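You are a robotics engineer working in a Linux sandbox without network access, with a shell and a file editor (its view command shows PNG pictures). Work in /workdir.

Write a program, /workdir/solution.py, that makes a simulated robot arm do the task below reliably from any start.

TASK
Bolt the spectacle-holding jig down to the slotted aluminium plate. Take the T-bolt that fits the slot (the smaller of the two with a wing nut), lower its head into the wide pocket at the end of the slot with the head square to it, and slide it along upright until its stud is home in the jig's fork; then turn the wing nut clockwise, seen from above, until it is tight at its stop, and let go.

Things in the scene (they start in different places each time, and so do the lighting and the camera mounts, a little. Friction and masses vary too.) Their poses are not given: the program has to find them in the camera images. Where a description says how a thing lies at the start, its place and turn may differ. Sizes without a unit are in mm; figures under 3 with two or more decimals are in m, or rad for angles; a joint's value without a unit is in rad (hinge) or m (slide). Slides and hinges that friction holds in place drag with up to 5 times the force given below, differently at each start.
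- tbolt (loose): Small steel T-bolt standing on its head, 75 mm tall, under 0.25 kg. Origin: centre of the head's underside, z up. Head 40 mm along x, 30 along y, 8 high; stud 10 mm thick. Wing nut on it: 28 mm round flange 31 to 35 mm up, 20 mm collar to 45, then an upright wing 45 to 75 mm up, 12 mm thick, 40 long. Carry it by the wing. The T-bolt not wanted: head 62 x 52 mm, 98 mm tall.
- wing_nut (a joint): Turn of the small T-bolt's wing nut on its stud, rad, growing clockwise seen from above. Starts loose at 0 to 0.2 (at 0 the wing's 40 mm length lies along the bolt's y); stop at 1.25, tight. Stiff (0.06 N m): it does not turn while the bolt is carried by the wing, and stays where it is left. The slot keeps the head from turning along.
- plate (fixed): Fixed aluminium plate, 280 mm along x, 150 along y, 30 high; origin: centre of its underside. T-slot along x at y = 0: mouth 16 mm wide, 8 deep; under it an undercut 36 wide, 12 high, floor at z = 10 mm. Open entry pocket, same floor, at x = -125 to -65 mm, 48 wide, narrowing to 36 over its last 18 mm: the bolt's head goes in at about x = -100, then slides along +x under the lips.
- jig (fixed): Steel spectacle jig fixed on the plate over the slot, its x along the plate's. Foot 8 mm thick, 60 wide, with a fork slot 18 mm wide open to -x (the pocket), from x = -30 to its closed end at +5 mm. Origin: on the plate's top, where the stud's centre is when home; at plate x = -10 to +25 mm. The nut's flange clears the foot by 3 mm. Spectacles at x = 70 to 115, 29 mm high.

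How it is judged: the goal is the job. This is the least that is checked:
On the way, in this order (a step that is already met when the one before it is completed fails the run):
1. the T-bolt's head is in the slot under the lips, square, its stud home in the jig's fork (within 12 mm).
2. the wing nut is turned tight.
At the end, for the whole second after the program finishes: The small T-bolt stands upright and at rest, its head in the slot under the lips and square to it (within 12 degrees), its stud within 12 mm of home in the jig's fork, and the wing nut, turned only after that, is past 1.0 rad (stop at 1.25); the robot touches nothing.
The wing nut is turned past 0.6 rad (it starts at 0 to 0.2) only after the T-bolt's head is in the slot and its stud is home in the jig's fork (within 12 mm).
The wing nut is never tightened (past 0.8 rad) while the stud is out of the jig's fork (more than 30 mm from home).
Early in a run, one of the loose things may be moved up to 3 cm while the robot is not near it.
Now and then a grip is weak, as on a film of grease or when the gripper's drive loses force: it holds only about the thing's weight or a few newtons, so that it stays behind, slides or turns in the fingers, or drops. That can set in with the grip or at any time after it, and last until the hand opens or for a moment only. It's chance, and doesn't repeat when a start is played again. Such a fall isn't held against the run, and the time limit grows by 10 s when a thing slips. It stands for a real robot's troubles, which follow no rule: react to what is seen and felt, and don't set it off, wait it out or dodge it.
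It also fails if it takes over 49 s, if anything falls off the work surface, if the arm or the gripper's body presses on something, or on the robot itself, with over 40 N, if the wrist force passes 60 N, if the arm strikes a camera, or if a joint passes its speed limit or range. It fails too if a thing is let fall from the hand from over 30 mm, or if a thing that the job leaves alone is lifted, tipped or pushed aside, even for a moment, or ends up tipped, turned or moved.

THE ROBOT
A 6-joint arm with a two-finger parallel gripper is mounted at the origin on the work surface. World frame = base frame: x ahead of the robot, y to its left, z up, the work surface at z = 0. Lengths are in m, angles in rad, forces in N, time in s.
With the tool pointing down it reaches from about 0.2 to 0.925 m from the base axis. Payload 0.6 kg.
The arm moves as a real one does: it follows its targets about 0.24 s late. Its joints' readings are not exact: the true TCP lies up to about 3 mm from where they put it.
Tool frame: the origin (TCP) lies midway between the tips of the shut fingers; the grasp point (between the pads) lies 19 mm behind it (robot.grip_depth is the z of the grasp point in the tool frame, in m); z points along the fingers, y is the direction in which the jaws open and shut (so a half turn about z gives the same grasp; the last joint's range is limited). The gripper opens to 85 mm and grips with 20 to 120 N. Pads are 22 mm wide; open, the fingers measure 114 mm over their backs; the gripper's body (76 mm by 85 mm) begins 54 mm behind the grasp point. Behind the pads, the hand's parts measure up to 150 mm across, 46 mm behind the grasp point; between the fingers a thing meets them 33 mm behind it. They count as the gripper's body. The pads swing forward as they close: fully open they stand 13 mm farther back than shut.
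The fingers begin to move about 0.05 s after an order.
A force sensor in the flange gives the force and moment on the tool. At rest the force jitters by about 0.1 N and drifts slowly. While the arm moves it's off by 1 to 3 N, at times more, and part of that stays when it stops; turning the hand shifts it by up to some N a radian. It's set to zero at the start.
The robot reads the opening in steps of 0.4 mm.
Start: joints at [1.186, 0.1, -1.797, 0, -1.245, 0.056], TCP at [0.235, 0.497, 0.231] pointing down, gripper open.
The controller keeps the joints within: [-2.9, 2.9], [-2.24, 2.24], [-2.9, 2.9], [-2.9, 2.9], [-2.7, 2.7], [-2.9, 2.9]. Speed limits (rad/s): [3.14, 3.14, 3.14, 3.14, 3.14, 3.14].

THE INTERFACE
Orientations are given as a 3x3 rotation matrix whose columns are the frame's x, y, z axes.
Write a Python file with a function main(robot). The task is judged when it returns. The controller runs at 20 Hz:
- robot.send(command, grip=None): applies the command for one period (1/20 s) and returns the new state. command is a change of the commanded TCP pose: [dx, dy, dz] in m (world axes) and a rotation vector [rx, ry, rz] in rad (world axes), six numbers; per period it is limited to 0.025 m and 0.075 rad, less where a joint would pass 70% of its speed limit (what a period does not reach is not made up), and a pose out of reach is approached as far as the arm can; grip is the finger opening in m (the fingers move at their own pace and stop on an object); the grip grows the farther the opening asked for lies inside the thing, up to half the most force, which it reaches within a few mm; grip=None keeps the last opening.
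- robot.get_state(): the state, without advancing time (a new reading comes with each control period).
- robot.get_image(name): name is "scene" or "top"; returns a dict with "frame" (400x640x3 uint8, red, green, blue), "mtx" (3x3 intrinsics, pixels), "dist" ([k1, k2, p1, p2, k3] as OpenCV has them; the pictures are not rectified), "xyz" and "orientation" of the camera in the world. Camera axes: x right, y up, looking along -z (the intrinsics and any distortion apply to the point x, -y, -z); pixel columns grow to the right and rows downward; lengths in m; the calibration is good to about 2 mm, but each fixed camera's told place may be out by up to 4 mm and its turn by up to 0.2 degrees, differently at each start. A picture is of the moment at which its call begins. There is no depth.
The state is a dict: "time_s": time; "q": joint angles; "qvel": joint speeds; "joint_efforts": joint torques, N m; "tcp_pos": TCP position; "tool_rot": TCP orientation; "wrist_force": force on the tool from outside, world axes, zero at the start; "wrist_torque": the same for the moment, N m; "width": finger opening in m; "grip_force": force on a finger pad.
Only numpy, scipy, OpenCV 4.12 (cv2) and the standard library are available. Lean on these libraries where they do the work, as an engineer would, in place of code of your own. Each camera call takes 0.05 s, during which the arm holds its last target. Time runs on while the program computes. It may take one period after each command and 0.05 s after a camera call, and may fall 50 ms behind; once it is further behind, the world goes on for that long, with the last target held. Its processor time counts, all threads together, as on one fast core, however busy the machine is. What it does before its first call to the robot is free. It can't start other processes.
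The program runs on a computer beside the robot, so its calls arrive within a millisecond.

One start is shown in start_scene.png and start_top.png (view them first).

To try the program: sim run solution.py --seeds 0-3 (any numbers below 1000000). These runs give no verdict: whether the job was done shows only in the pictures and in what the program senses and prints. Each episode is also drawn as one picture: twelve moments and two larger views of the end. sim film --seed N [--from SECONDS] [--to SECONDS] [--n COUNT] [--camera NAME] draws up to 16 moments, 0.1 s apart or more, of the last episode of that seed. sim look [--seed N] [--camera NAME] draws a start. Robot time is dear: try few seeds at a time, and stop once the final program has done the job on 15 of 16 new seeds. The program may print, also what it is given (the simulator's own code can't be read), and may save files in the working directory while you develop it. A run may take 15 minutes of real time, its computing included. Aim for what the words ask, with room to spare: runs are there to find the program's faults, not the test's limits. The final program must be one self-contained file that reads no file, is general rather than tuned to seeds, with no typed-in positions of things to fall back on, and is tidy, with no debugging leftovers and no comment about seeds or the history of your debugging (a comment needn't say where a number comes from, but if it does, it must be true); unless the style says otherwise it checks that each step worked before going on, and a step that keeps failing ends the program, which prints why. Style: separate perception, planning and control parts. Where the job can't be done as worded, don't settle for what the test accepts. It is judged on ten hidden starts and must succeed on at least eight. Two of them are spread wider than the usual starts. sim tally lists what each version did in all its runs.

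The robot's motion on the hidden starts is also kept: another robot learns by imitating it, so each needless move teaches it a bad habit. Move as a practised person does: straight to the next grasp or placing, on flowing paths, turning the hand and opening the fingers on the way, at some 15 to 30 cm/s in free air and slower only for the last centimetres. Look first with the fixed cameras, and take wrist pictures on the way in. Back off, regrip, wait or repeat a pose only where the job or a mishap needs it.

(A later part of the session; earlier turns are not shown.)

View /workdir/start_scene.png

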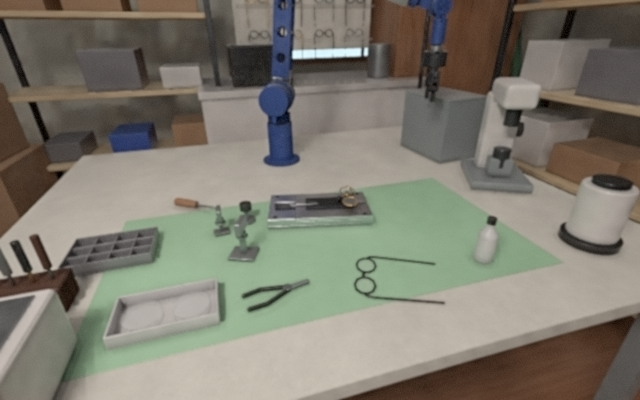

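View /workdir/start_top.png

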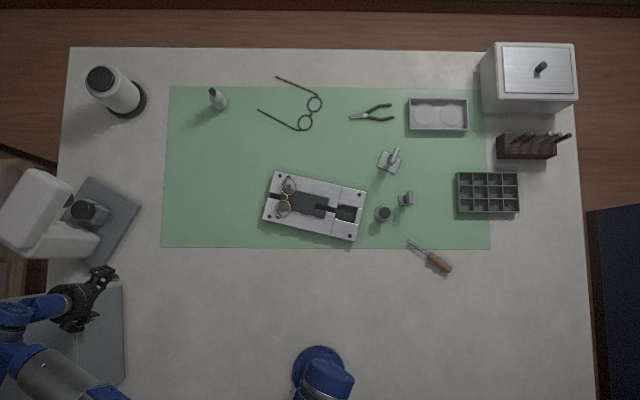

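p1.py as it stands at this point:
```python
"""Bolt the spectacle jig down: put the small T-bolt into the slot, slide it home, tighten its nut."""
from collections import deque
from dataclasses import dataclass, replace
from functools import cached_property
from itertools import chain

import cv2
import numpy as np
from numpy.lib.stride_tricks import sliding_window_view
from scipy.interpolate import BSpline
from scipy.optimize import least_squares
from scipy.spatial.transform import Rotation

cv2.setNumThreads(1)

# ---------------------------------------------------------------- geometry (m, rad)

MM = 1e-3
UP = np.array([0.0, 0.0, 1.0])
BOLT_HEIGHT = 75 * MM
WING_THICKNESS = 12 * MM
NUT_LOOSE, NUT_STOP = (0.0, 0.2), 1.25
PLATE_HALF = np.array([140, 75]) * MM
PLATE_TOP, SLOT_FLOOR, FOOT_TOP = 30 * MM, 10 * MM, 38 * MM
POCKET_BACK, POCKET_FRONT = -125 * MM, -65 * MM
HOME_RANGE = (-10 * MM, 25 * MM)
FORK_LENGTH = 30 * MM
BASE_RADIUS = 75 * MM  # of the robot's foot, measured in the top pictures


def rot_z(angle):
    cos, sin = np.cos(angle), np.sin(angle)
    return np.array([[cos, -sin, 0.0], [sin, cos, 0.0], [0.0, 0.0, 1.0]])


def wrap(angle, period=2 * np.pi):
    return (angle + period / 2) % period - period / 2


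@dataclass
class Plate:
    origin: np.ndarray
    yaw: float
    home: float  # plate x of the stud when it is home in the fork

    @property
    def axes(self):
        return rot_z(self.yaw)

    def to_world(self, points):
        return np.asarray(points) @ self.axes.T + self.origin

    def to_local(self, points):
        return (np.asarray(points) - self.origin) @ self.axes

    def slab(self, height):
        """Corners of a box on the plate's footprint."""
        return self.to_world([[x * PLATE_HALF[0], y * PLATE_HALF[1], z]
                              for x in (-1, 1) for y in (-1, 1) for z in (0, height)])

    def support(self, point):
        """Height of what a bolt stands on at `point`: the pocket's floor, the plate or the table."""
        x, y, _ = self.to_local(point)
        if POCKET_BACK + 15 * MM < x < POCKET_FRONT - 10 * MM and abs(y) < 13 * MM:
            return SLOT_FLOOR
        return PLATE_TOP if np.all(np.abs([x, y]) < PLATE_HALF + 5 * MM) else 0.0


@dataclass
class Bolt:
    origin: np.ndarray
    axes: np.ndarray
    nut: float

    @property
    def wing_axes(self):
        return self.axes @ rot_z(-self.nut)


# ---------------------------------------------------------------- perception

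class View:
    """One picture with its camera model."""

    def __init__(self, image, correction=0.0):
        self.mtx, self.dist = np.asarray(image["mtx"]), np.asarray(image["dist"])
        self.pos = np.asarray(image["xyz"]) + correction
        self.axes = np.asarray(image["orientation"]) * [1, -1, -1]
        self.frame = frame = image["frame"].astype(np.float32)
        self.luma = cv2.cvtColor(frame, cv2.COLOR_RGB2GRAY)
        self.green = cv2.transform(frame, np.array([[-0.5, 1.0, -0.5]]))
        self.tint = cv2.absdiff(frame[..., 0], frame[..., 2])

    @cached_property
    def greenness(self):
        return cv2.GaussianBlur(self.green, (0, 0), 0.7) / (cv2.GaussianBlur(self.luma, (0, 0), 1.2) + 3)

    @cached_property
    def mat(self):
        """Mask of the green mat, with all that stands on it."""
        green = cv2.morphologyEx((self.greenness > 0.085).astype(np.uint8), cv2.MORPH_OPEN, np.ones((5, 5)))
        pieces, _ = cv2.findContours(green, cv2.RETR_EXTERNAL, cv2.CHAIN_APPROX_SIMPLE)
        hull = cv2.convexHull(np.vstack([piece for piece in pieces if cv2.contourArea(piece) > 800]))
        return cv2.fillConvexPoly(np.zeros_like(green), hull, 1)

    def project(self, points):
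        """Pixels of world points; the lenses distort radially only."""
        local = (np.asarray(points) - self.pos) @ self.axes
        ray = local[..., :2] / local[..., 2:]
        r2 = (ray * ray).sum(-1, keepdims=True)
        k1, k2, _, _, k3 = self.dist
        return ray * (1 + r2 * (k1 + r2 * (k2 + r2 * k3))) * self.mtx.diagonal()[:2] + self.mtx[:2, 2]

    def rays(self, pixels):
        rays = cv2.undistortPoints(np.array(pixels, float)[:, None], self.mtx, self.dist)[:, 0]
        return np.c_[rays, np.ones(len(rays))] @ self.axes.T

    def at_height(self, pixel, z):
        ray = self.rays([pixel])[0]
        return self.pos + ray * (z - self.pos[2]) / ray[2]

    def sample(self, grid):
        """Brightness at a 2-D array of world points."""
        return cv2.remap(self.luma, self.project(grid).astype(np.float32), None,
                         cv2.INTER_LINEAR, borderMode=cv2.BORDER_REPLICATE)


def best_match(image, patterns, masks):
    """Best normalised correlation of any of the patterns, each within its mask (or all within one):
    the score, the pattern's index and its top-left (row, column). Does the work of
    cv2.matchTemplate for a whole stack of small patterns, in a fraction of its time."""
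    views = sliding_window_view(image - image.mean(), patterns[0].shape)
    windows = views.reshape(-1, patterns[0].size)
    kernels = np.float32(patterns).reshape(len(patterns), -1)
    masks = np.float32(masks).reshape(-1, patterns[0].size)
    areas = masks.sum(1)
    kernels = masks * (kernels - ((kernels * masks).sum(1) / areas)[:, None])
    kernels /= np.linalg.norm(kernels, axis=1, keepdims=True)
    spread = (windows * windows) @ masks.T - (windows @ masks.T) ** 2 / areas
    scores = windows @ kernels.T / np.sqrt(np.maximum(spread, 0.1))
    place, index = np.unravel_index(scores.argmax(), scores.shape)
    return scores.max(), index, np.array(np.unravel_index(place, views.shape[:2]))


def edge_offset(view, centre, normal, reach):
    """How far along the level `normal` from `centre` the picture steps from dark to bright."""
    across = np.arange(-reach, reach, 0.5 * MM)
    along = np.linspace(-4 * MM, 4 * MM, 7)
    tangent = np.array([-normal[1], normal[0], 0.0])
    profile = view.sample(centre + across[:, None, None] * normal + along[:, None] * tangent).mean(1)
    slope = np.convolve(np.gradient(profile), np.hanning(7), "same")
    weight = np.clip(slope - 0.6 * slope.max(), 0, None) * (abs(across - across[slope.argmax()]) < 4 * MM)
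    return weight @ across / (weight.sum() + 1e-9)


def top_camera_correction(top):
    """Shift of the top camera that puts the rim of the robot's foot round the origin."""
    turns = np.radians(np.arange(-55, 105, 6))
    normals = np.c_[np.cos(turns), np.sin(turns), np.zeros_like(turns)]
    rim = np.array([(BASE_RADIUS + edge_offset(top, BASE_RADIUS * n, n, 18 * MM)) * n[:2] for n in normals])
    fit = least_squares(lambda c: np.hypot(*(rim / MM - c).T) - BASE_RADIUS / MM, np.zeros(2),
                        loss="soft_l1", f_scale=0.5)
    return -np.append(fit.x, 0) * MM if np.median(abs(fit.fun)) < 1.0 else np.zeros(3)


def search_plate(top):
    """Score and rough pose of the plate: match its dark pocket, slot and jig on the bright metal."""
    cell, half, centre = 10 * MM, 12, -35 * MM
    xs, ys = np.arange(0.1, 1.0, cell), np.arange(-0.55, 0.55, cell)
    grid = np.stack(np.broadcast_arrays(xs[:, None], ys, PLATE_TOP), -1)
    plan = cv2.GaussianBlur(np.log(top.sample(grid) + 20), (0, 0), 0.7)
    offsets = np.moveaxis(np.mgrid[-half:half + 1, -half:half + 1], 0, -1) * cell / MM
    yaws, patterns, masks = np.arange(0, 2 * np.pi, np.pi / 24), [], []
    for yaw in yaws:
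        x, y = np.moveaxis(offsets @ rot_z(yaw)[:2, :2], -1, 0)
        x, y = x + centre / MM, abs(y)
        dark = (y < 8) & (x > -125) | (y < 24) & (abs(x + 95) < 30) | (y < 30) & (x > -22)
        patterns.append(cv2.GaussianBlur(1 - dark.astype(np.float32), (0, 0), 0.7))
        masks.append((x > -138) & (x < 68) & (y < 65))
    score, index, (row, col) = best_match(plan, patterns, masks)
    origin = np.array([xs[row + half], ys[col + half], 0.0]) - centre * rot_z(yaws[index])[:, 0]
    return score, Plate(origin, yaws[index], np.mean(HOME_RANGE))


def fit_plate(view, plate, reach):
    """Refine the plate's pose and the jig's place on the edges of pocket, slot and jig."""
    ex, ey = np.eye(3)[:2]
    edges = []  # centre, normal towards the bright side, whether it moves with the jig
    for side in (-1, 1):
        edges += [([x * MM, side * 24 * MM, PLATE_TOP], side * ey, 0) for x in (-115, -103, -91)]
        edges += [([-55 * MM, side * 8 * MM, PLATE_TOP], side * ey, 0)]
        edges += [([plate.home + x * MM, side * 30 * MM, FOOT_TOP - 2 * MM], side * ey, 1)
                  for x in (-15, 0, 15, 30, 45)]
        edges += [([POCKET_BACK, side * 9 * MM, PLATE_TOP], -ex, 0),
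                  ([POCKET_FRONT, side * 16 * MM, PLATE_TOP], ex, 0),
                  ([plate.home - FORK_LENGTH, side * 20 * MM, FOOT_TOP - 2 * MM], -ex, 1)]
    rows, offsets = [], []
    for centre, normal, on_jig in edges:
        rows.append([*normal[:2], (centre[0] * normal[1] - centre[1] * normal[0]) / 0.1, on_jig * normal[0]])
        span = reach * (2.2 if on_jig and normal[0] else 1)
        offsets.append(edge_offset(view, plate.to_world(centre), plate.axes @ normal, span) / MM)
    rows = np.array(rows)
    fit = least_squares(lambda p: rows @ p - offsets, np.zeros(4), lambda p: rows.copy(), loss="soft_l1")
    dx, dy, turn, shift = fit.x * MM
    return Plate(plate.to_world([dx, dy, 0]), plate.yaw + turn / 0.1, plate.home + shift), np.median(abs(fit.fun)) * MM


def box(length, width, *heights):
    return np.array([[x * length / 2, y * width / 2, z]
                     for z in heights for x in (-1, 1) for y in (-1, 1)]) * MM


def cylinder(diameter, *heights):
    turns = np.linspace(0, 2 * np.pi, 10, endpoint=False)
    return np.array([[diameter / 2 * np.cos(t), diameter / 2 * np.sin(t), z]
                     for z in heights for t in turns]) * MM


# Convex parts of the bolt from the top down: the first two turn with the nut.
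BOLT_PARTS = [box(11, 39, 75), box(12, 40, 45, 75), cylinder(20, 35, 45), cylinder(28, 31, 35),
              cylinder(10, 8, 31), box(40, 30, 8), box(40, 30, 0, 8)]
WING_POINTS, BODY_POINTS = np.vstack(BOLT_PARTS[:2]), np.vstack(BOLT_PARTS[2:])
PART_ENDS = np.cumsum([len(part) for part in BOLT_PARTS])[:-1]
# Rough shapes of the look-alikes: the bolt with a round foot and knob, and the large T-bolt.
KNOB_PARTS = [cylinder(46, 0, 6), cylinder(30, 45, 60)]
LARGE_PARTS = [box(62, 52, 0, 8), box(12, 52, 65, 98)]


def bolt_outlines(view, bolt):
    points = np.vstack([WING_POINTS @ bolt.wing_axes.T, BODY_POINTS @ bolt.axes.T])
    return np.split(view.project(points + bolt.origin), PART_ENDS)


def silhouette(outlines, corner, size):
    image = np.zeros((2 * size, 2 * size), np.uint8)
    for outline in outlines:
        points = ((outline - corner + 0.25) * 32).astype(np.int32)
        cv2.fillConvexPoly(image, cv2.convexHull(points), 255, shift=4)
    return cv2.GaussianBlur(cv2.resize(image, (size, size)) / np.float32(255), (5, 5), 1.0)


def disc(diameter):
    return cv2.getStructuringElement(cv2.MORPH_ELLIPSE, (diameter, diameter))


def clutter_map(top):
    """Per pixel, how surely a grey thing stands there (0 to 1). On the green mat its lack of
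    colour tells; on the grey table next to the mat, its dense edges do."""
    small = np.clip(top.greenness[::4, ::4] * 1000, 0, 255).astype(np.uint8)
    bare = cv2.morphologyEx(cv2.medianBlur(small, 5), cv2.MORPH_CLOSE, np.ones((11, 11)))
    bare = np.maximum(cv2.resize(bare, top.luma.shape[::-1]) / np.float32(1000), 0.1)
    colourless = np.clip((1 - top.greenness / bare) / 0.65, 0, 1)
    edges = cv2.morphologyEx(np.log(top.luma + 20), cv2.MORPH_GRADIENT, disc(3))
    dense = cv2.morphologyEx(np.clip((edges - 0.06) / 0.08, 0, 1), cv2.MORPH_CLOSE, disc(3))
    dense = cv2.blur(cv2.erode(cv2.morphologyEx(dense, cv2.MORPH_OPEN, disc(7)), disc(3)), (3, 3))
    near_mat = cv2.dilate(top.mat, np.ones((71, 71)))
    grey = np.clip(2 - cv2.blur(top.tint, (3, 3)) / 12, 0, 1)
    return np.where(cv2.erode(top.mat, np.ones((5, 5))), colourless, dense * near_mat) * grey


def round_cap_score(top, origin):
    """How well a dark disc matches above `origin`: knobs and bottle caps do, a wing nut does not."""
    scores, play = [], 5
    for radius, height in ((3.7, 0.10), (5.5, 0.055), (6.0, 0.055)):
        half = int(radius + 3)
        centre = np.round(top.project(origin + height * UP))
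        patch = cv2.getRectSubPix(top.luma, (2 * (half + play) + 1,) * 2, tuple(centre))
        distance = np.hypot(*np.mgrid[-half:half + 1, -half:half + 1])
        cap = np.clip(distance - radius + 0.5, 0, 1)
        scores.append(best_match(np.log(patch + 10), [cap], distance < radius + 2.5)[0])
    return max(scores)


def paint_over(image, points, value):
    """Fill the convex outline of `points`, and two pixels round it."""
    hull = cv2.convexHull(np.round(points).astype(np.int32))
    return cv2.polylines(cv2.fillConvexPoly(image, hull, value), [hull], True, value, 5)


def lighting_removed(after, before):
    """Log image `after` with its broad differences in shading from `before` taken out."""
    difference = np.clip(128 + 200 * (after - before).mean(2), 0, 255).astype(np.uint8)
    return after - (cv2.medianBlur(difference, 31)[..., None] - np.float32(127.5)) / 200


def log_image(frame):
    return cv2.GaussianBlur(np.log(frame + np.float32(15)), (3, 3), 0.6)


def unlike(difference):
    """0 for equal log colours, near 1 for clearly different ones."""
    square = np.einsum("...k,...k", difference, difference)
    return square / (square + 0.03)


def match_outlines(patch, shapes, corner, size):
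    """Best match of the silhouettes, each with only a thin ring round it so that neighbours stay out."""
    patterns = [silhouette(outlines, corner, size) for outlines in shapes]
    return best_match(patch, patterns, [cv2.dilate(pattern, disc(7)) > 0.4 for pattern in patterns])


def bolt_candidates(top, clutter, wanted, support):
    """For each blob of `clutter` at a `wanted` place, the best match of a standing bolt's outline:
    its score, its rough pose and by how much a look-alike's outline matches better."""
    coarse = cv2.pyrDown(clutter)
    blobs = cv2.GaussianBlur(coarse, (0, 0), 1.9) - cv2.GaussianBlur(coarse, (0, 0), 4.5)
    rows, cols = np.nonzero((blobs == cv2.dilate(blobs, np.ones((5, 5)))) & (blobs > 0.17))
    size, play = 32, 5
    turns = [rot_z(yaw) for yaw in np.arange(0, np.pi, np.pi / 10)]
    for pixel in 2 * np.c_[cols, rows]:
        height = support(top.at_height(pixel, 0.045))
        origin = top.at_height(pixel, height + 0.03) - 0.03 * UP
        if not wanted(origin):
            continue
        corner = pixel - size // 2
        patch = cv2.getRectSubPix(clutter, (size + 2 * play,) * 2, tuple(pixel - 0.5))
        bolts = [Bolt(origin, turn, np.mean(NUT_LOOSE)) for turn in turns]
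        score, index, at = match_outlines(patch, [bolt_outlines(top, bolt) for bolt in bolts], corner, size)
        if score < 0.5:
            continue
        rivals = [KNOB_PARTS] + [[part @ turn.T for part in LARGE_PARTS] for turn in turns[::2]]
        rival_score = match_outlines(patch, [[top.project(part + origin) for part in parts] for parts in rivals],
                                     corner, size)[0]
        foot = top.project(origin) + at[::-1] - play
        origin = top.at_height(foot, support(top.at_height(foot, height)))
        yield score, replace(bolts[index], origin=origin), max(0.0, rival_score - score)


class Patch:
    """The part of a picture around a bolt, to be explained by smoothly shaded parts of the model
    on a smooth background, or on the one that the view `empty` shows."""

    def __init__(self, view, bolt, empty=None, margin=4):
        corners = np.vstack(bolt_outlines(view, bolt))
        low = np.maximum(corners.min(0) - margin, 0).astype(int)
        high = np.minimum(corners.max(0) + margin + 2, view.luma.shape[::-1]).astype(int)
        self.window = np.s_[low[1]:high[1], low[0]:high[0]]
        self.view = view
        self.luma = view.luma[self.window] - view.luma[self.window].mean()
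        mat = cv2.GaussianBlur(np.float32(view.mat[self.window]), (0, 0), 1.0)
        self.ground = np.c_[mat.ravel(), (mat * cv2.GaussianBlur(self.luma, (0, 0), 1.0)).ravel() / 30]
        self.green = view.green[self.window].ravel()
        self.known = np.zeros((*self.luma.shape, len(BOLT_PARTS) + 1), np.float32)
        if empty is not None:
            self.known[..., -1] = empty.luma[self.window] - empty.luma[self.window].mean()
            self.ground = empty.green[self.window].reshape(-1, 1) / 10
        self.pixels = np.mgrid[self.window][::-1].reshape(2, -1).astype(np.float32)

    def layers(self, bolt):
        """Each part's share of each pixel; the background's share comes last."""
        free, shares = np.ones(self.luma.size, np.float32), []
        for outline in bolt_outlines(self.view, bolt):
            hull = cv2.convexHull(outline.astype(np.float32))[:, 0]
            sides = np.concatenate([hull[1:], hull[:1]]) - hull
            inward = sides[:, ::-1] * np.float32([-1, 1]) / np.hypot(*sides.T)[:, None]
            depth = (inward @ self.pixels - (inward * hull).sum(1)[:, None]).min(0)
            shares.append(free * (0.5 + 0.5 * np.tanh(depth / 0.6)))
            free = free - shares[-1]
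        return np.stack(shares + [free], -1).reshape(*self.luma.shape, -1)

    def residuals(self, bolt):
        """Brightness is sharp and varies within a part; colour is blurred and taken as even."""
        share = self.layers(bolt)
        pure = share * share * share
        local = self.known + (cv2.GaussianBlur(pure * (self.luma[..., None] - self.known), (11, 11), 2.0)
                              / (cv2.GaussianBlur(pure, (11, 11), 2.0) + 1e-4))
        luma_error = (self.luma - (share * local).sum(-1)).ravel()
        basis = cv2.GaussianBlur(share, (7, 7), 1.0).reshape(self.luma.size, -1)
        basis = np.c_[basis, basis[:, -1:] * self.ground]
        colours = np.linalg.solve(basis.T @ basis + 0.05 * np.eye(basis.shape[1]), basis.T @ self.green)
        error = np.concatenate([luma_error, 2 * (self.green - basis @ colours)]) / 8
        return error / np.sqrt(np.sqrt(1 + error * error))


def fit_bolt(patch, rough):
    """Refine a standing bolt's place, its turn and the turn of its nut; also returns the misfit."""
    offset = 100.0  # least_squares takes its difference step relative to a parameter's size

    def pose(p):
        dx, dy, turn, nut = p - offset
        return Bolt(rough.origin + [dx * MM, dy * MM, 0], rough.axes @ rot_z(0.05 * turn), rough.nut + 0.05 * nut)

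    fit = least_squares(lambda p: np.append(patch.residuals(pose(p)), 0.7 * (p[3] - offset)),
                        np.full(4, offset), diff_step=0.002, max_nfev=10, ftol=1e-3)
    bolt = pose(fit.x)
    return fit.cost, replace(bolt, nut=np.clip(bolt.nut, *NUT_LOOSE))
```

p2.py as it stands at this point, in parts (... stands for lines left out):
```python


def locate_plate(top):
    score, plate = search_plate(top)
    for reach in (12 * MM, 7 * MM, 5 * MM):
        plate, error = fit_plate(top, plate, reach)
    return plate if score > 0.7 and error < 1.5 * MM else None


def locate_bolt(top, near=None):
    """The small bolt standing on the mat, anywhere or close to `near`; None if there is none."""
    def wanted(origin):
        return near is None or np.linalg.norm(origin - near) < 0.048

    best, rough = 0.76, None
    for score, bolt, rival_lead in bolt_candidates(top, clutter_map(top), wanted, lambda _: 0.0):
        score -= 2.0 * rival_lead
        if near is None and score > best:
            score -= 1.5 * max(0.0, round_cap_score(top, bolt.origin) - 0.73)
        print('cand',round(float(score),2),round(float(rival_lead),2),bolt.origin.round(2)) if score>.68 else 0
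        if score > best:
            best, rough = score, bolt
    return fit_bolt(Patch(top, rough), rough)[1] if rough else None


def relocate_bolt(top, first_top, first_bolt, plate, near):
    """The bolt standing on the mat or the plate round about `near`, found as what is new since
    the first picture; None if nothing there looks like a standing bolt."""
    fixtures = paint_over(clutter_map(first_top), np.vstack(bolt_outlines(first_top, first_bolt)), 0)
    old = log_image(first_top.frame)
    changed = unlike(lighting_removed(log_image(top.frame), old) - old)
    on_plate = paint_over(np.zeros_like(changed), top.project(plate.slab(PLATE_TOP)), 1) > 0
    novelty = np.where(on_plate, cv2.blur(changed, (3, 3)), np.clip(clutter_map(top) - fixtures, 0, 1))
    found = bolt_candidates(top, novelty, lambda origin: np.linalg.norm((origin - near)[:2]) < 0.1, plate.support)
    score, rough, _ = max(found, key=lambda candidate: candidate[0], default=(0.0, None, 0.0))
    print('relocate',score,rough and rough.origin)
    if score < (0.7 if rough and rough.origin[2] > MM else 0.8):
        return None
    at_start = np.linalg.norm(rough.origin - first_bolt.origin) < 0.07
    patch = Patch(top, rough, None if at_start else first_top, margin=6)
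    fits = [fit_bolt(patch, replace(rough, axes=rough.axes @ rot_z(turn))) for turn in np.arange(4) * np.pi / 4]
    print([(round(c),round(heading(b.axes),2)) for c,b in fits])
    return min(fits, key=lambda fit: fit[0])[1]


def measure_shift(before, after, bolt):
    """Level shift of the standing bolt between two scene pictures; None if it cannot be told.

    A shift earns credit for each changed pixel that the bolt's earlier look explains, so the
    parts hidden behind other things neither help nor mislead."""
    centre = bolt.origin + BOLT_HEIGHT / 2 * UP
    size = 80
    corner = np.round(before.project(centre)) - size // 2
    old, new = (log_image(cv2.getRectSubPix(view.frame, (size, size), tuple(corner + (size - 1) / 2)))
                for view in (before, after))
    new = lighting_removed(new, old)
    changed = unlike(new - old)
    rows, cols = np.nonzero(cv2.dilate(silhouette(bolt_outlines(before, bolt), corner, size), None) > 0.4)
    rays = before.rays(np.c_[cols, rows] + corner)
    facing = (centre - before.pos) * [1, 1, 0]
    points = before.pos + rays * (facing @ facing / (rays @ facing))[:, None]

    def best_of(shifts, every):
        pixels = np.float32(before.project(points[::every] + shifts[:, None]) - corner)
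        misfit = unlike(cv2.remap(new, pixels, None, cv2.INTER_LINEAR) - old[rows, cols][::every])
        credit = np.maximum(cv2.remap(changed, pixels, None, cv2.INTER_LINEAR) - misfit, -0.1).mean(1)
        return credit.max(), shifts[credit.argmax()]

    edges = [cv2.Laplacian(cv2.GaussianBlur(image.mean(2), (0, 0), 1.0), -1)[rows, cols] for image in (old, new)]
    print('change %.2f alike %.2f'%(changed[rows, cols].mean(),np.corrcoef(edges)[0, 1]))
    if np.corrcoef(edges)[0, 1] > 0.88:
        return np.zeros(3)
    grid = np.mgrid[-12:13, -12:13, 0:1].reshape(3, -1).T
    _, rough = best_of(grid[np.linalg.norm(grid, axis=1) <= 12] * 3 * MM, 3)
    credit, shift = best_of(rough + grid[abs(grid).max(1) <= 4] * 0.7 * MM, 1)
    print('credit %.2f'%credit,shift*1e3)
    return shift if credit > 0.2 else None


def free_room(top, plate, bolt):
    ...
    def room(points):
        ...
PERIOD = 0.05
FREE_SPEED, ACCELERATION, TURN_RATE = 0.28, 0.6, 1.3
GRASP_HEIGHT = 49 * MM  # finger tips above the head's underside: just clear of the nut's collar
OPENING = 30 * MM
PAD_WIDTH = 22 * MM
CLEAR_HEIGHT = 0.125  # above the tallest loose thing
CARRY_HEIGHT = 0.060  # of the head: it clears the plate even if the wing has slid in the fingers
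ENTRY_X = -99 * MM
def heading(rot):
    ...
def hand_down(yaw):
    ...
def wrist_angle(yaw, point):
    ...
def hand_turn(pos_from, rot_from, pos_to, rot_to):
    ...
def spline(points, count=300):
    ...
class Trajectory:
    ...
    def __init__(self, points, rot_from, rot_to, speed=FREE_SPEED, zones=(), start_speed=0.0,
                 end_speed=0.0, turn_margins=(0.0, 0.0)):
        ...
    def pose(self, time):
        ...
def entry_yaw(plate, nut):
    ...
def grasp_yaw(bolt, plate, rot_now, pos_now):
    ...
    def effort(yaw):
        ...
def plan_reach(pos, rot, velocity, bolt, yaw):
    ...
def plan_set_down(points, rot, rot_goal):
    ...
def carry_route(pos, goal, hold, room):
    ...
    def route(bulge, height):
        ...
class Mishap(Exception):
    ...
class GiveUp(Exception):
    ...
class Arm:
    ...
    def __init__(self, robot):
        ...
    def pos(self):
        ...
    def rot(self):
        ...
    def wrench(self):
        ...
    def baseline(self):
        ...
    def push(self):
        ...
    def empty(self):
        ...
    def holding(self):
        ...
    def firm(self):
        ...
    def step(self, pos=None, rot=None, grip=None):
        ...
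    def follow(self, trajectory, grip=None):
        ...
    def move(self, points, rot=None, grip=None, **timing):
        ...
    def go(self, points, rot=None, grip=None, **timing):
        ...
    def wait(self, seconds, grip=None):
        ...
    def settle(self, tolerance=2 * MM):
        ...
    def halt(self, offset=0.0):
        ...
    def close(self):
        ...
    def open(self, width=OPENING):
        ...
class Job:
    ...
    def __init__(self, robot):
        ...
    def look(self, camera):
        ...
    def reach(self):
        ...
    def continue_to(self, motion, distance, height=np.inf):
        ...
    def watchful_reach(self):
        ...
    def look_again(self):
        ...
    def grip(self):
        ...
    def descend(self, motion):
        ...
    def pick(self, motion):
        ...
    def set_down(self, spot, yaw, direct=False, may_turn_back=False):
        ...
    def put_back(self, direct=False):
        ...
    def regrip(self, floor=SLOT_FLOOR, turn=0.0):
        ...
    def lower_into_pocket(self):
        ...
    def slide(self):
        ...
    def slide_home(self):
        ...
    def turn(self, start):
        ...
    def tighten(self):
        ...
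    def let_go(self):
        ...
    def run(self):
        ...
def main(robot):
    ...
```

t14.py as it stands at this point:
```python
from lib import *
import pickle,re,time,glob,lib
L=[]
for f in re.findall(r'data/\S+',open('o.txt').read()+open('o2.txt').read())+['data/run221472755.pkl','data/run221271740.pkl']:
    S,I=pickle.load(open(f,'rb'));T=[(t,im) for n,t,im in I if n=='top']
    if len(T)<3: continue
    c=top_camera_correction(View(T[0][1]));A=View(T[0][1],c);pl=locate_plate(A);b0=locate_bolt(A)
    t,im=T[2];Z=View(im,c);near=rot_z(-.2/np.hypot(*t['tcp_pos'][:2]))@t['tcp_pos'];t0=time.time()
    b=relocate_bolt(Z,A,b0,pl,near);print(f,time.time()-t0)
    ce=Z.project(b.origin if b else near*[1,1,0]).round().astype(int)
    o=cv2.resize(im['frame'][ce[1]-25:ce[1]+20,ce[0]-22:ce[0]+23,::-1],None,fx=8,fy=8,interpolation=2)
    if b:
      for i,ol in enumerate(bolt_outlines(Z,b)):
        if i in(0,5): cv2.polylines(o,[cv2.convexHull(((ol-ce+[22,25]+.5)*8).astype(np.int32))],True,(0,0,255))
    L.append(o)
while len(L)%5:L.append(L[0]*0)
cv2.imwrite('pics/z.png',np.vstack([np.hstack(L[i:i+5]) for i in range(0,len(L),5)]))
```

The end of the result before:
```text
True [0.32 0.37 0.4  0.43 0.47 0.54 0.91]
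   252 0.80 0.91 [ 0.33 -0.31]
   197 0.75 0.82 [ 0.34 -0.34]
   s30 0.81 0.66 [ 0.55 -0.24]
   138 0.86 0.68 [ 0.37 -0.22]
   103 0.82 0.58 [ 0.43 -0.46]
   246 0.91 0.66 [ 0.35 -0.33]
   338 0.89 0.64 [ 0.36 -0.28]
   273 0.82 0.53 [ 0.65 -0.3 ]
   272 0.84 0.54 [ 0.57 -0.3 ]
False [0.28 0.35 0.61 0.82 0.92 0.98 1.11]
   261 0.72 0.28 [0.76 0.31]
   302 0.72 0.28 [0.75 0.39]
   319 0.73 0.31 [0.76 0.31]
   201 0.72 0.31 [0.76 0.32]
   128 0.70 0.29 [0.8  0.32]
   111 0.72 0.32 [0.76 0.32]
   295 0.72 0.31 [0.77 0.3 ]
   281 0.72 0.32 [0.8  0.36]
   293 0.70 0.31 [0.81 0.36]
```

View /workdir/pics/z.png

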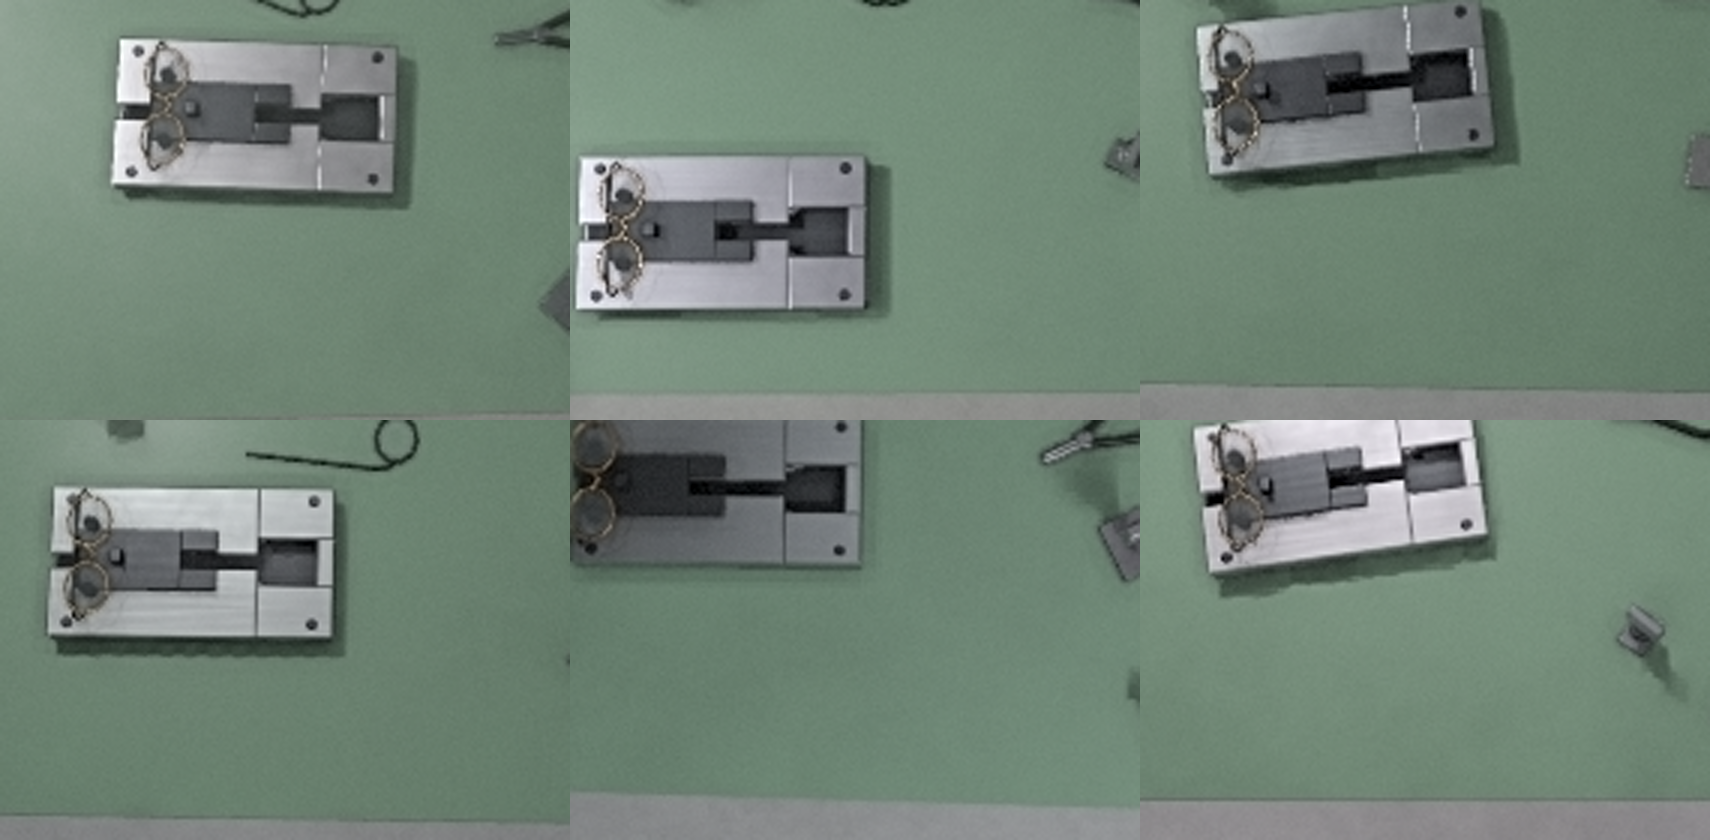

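```bash
cd /workdir; python3 - <<'E'
s=open('p1.py').read()
s=s.replace("masks.append((x > -138) & (x < 68) & (y < 65))","jig_may_cover = (abs(x + 22) < 20) & (abs(y - 20) < 13)\n        masks.append((x > -138) & (x < 68) & (y < 65) & ~jig_may_cover)")
s=s.replace("np.ones((71, 71))","np.ones((55, 55))")
open('p1.py','w').write(s)
E
cat p1.py p2.py > lib.py; cat > t18.py <<'E'
exec(open('t16.py').read().split('def one')[0])
LV=[255]*7
def sil(outlines, corner, size):
    image = np.zeros((2 * size, 2 * size), np.uint8)
    for i,outline in list(enumerate(outlines))[::-1]:
        cv2.fillConvexPoly(image, cv2.convexHull(((outline - corner + 0.25) * 32).astype(np.int32)), LV[i] if len(outlines)==7 else 255, shift=4)
    return cv2.GaussianBlur(cv2.resize(image, (size, size)) / np.float32(255), (5, 5), 1.0)
lib.silhouette=sil
def one(a):
    k,im=a;v=View(im);R=[];cl=clutter_map(v);cl=cl*(1-cv2.dilate(cv2.morphologyEx((cl>.4).astype('u1'),cv2.MORPH_OPEN,disc(17)),disc(7)))
    e=np.clip((cv2.morphologyEx(np.log(v.luma + 20), cv2.MORPH_GRADIENT, disc(3))-.06)/.08,0,1)
    for s,b,l in bolt_candidates(v,cl,lambda o:True,lambda o:0.):
        c=round_cap_score(v,b.origin);px=np.round(v.project(b.origin+.03*UP));P=cv2.getRectSubPix(e,(49,49),tuple(px));d=np.hypot(*np.mgrid[-24:25,-24:25])
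        R.append((s-2*l-1.5*max(0,c-.73),b,P[d<4.5].mean(),P[d>13].mean()))
    R.sort(key=lambda r:-r[0]);b=R[0][1];R=[R[0]]+[r for r in R if np.linalg.norm(r[1].origin-b.origin)>.02]
    sc,pl=search_plate(v)
    return [(k,r is R[0],r[0],r[2],r[3],r[1].origin,sc,pl.yaw) for r in R[:3] if r[0]>.6]
for lv in ([255]*7,[255,160,200,220,200,255,200]):
  LV[:]=lv
  with Pool(4) as p: O=sum(p.map(one,V),[])
  print({o[0] for o in O if abs(o[7]-1.57)>.5},min(o[6] for o in O))
  for t in (True,False):
    A=[o for o in O if o[1]==t];print(t,[np.percentile([o[i] for o in A],[0,2,25,75,98,100]).round(2) for i in (2,3,4)])
    for o in sorted(A,key=lambda o:(o[2])*(1 if t else -1))[:12]:print('  ',o[0],'%.2f in %.2f out %.2f'%o[2:5],o[5][:2].round(2))
E
OMP_NUM_THREADS=1 python3 t18.py
```

```text
{'308', '174'} 0.77708024
True [array([0.73, 0.8 , 0.91, 0.95, 0.97, 0.98]), array([0.57, 0.72, 0.87, 0.96, 1.  , 1.  ]), array([0.  , 0.01, 0.05, 0.15, 0.25, 0.29])]
   330 0.73 in 0.92 out 0.08 [ 0.58 -0.34]
   197 0.75 in 0.83 out 0.21 [ 0.34 -0.34]
   315 0.78 in 0.80 out 0.04 [ 0.58 -0.33]
   134 0.80 in 0.96 out 0.13 [ 0.54 -0.31]
   c15 0.80 in 0.87 out 0.14 [ 0.5  -0.28]
   189 0.80 in 0.87 out 0.07 [ 0.58 -0.35]
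   252 0.80 in 0.96 out 0.17 [ 0.33 -0.31]
   s30 0.81 in 0.99 out 0.23 [ 0.55 -0.24]
   273 0.82 in 0.71 out 0.13 [ 0.65 -0.31]
   103 0.82 in 0.80 out 0.22 [ 0.43 -0.46]
   102 0.83 in 0.98 out 0.18 [ 0.56 -0.32]
   270 0.83 in 0.84 out 0.18 [ 0.53 -0.34]
False [array([0.6 , 0.6 , 0.64, 0.7 , 0.79, 0.85]), array([0.  , 0.09, 0.5 , 0.86, 0.98, 1.  ]), array([0.02, 0.04, 0.09, 0.44, 0.61, 0.67])]
   266 0.85 in 0.90 out 0.53 [ 0.65 -0.56]
   114 0.84 in 0.39 out 0.16 [0.79 0.36]
   316 0.83 in 0.87 out 0.55 [ 0.62 -0.55]
   224 0.81 in 0.50 out 0.18 [ 0.47 -0.2 ]
   126 0.80 in 0.88 out 0.57 [ 0.66 -0.56]
   140 0.80 in 0.48 out 0.10 [0.78 0.35]
   126 0.80 in 0.88 out 0.57 [ 0.66 -0.56]
   146 0.79 in 0.98 out 0.59 [ 0.62 -0.54]
   307 0.79 in 0.84 out 0.58 [ 0.63 -0.58]
   267 0.79 in 0.96 out 0.11 [0.85 0.39]
   159 0.78 in 0.92 out 0.58 [ 0.62 -0.57]
   c2 0.78 in 0.93 out 0.10 [0.81 0.35]
{'308', '174'} 0.77708024
True [array([0.65, 0.84, 0.92, 0.94, 0.96, 0.97]), array([0.57, 0.72, 0.87, 0.96, 1.  , 1.  ]), array([0.  , 0.01, 0.05, 0.15, 0.25, 0.29])]
   197 0.65 in 0.83 out 0.21 [ 0.34 -0.34]
   252 0.69 in 0.96 out 0.16 [ 0.33 -0.31]
   103 0.78 in 0.80 out 0.22 [ 0.43 -0.46]
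   330 0.82 in 0.92 out 0.08 [ 0.58 -0.34]
   294 0.83 in 0.90 out 0.07 [ 0.69 -0.12]
   s30 0.84 in 0.99 out 0.24 [ 0.55 -0.24]
   138 0.84 in 0.92 out 0.14 [ 0.36 -0.22]
   242 0.86 in 0.88 out 0.18 [ 0.39 -0.31]
   272 0.87 in 0.81 out 0.12 [ 0.56 -0.3 ]
   315 0.87 in 0.82 out 0.03 [ 0.58 -0.33]
   134 0.87 in 0.96 out 0.13 [ 0.54 -0.31]
   273 0.87 in 0.71 out 0.13 [ 0.65 -0.31]
False [array([0.6 , 0.6 , 0.62, 0.67, 0.77, 0.81]), array([0.04, 0.11, 0.65, 0.88, 0.98, 1.  ]), array([0.03, 0.04, 0.15, 0.49, 0.63, 0.67])]
   126 0.81 in 0.88 out 0.57 [ 0.66 -0.56]
   329 0.81 in 0.73 out 0.31 [ 0.47 -0.54]
   316 0.80 in 0.87 out 0.55 [ 0.62 -0.55]
   126 0.80 in 0.88 out 0.57 [ 0.66 -0.56]
   266 0.80 in 0.90 out 0.53 [ 0.65 -0.56]
   168 0.77 in 0.92 out 0.50 [ 0.53 -0.55]
   168 0.77 in 0.92 out 0.50 [ 0.53 -0.55]
   146 0.77 in 0.98 out 0.59 [ 0.62 -0.54]
   209 0.77 in 0.77 out 0.55 [ 0.64 -0.59]
   c2 0.76 in 0.93 out 0.10 [0.81 0.35]
   207 0.73 in 0.96 out 0.49 [ 0.5  -0.54]
   205 0.73 in 0.90 out 0.57 [ 0.66 -0.57]
```

```bash
cd /workdir; python3 - <<'E'
def sub(a,b,new):
    global s
    i=s.index(a); j=s.index(b,i) if b else len(s); s=s[:i]+new+s[j:]
def rep(a,b):
    global s
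    assert a in s,a
    s=s.replace(a,b)
s=open('p1.py').read()
rep("def search_plate(top):\n    \"\"\"Score and rough pose of the plate: match","def search_plate(top, yaws):\n    \"\"\"Score and rough pose of the plate among `yaws`: match")
rep("yaws, patterns, masks = np.arange(0, 2 * np.pi, np.pi / 24), [], []","patterns, masks = [], []")
rep("    return Plate(plate.to_world([dx, dy, 0]), plate.yaw + turn / 0.1, plate.home + shift), np.median(abs(fit.fun)) * MM","    refined = Plate(plate.to_world([dx, dy, 0]), plate.yaw + turn / 0.1, plate.home + shift)\n    return np.mean(abs(fit.fun)) * MM, refined")
rep("    \"\"\"Refine the plate's pose and the jig's place on the edges of pocket, slot and jig.\"\"\"","    \"\"\"Misfit and refined pose of plate and jig, from the edges of pocket, slot and jig.\"\"\"")
sub('def silhouette','def disc','''def silhouette(outlines, corner, size, shades=None):
    """Soft picture of convex outlines, the first on top, in a window of the image."""
    image = np.zeros((2 * size, 2 * size), np.uint8)
    for outline, shade in list(zip(outlines, shades or repeat(255)))[::-1]:
        points = ((outline - corner + 0.25) * 32).astype(np.int32)
        cv2.fillConvexPoly(image, cv2.convexHull(points), shade, shift=4)
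    return cv2.GaussianBlur(cv2.resize(image, (size, size)) / np.float32(255), (5, 5), 1.0)


''')
rep("import chain","import chain, repeat")
rep("WING_POINTS, BODY","BOLT_GREYNESS = [255, 200, 225, 235, 225, 255, 225]  # upright faces mirror the green mat\nWING_POINTS, BODY")
rep("def match_outlines(patch, shapes, corner, size):","def match_outlines(patch, shapes, corner, size, shades=None):")
rep("silhouette(outlines, corner, size) for","silhouette(outlines, corner, size, shades) for")
rep("match_outlines(patch, [bolt_outlines(top, bolt) for bolt in bolts], corner, size)","match_outlines(patch, [bolt_outlines(top, bolt) for bolt in bolts],\n                                          corner, size, BOLT_GREYNESS)")
rep('''    edges = cv2.morphologyEx(np.log(top.luma + 20), cv2.MORPH_GRADIENT, disc(3))
    dense = cv2.morphologyEx(np.clip((edges - 0.06) / 0.08, 0, 1), cv2.MORPH_CLOSE, disc(3))
''','''    dense = cv2.morphologyEx(top.edges, cv2.MORPH_CLOSE, disc(3))
''')
rep('''    @cached_property
    def mat(''','''    @cached_property
    def edges(self):
        """0 where the picture is smooth, 1 at an edge."""
        step = cv2.morphologyEx(np.log(self.luma + 20), cv2.MORPH_GRADIENT, disc(3))
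        return np.clip((step - 0.06) / 0.08, 0, 1)

    @cached_property
    def mat(''')
sub('def round_cap_score','def paint_over','''def doubt(top, origin):
    """How much speaks against a T-bolt at `origin`: a dark round cap (knob, bottle), a smooth
    inside, or busy surroundings that make it part of something larger."""
    caps = []
    for radius, height, play in ((3.7, 0.10, 7), (5.5, 0.055, 5), (6.0, 0.055, 5)):
        half = int(radius + 3)
        centre = np.round(top.project(origin + height * UP))
        patch = cv2.getRectSubPix(top.luma, (2 * (half + play) + 1,) * 2, tuple(centre))
        distance = np.hypot(*np.mgrid[-half:half + 1, -half:half + 1])
        cap = np.clip(distance - radius + 0.5, 0, 1)
        caps.append(best_match(np.log(patch + 10), [cap], distance < radius + 2.5)[0])
    edges = cv2.getRectSubPix(top.edges, (49, 49), tuple(top.project(origin + 0.03 * UP)))
    distance = np.hypot(*np.mgrid[-24:25, -24:25])
    return (1.5 * max(0.0, max(caps) - 0.74) + 0.5 * max(0.0, 0.65 - edges[distance < 4.5].mean())
            + max(0.0, edges[distance > 13].mean() - 0.27))


''')
open('p1.py','w').write(s)
s=open('p2.py').read()
sub('def locate_plate','def relocate_bolt','''def locate_plate(top):
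    """The plate with its jig, or None. It looks much the same from either end, so both are tried."""
    fits = []
    for yaws in np.split(np.arange(0, 2 * np.pi, np.pi / 24), 2):
        score, plate = search_plate(top, yaws)
        if score > 0.6:
            fits.append(fit_plate(top, fit_plate(top, plate, 12 * MM)[1], 8 * MM))
    if not fits:
        return None
    print('plate fits',[round(f[0]*1e3,2) for f in fits])
    misfit, plate = fit_plate(top, min(fits, key=lambda fit: fit[0])[1], 5 * MM)
    return plate if misfit < 2.2 * MM else None


def refine_bolt(top, rough, sure, empty=None):
    """Fit the bolt; unless the rough match is `sure`, from several turns."""
    patch = Patch(top, rough, empty)
    turns = [0.0] if sure else np.arange(4) * np.pi / 4
    fits = [fit_bolt(patch, replace(rough, axes=rough.axes @ rot_z(turn))) for turn in turns]
    return min(fits, key=lambda fit: fit[0])[1]


def locate_bolt(top, near=None):
    """The small bolt standing on the table, anywhere in reach or close to `near`; or None."""
    def wanted(origin):
        return np.linalg.norm(origin) < 0.9 if near is None else np.linalg.norm(origin - near) < 0.048

    clutter = clutter_map(top)
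    bulky = cv2.morphologyEx((clutter > 0.4).astype(np.uint8), cv2.MORPH_OPEN, disc(17))
    clutter *= 1 - cv2.dilate(bulky, disc(7))
    best, rough = (0.62 if near is None else 0.8), None
    for score, bolt, rival_lead in bolt_candidates(top, clutter, wanted, lambda _: 0.0):
        score -= 2.0 * rival_lead
        if near is None and score > best:
            score -= doubt(top, bolt.origin)
        if score > best:
            best, rough = score, bolt
    print('bolt score',best)
    return refine_bolt(top, rough, sure=best > 0.87 or near is not None) if rough else None


''')
sub('    patch = Patch(top, rough, None if at_start','def measure_shift','''    return refine_bolt(top, rough, sure=False, empty=None if at_start else first_top)


''')
rep("score < (0.7 if rough and rough.origin[2] > MM else 0.8)","score < 0.7")
open('p2.py','w').write(s)
E
cat p1.py p2.py > lib.py; cat > t19.py <<'E'
exec(open('t16.py').read().split('def one')[0])
def one(a):
    k,im=a;v=View(im);out=[];lib.print=lambda *a:out.append(a[1]);t=time.process_time()
    pl=locate_plate(v);t1=time.process_time();b=locate_bolt(v);t2=time.process_time()
    cl=clutter_map(v);cl=cl*(1-cv2.dilate(cv2.morphologyEx((cl>.4).astype('u1'),cv2.MORPH_OPEN,disc(17)),disc(7)))
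    r=max([s-2*l-doubt(v,c.origin) for s,c,l in bolt_candidates(v,cl,lambda o:np.linalg.norm(o)<.9 and np.linalg.norm(o-b.origin)>.03,lambda o:0.)],default=0)
    ce=v.project(b.origin+.03*UP).round().astype(int)
    o=cv2.resize(im['frame'][ce[1]-16:ce[1]+16,ce[0]-16:ce[0]+16,::-1],None,fx=6,fy=6,interpolation=2)
    for i,ol in enumerate(bolt_outlines(v,b)):
        if i in(0,5): cv2.polylines(o,[cv2.convexHull(((ol-ce+16.5)*6).astype(np.int32))],True,(0,0,255))
    cv2.putText(o,k,(2,12),0,.4,(0,255,255))
    return k,out[0],out[1],r,pl,b,o,t1-t,t2-t1
with Pool(4) as p: O=p.map(one,V)
print('noplate',[o[0] for o in O if o[4] is None],'flip',[o[0] for o in O if o[4] and abs(o[4].yaw-1.57)>.5],'t',np.mean([o[7:] for o in O],0))
print([(o[0],o[1]) for o in sorted(O,key=lambda o:(max(o[1])-min(o[1]) if len(o[1])>1 else 9))[:8]])
print(np.percentile([min(o[1]) for o in O],[50,95,100]),np.percentile([o[4].home for o in O if o[4]],[0,2,98,100]))
O.sort(key=lambda o:o[2]-o[3]);print([(o[0],'%.2f %.2f'%o[2:4]) for o in O[:10]])
L=[o[6] for o in O if o[5].origin[0]<.375 or o[2]<.875];L+=[L[0]*0]*(-len(L)%9)
cv2.imwrite('pics/z.png',np.vstack([np.hstack(L[i:i+9]) for i in range(0,len(L),9)]))
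E
python3 t14.py | grep reloc; OMP_NUM_THREADS=1 python3 t19.py | sed 's/np.float64//g'
```

View /workdir/pics/z.png

```text
relocate 0.9557387 [ 0.59290041 -0.24803061  0.        ]
relocate 0.9630731 [ 0.56734174 -0.02419779  0.        ]
relocate 0.84846395 [ 0.51018322 -0.13248661  0.03      ]
relocate 0.8056989 [0.52002809 0.08654378 0.01      ]
relocate 0.92267567 [ 0.58669547 -0.17024388  0.        ]
relocate 0.7908194 [0.57712388 0.07688927 0.01      ]
relocate 0.9651468 [ 0.47638913 -0.10711737  0.        ]
relocate 0.7370454 [0.60678907 0.05813788 0.01      ]
relocate 0.9313586 [ 0.61931394 -0.33962174  0.        ]
relocate 0.95888203 [ 0.46142483 -0.20236986  0.        ]
noplate [] flip [] t [0.14729179 0.18419963]
[('239', [(0.8), (1.57)]), ('189', [(1.41), (2.64)]), ('180', [(0.62), (1.95)]), ('172', [(0.77), (2.12)]), ('152', [(0.77), (2.2)]), ('259', [(0.82), (2.28)]), ('158', [(0.89), (2.36)]), ('109', [(0.6), (2.11)])]
[0.65  1.108 1.48 ] [-0.01154148 -0.00927672  0.02342786  0.02544483]
[('242', '0.87 0.75'), ('252', '0.73 0.59'), ('329', '0.91 0.76'), ('197', '0.71 0.56'), ('284', '0.88 0.72'), ('s30', '0.83 0.66'), ('c2', '0.95 0.77'), ('269', '0.88 0.70'), ('273', '0.85 0.67'), ('122', '0.90 0.71')]
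```

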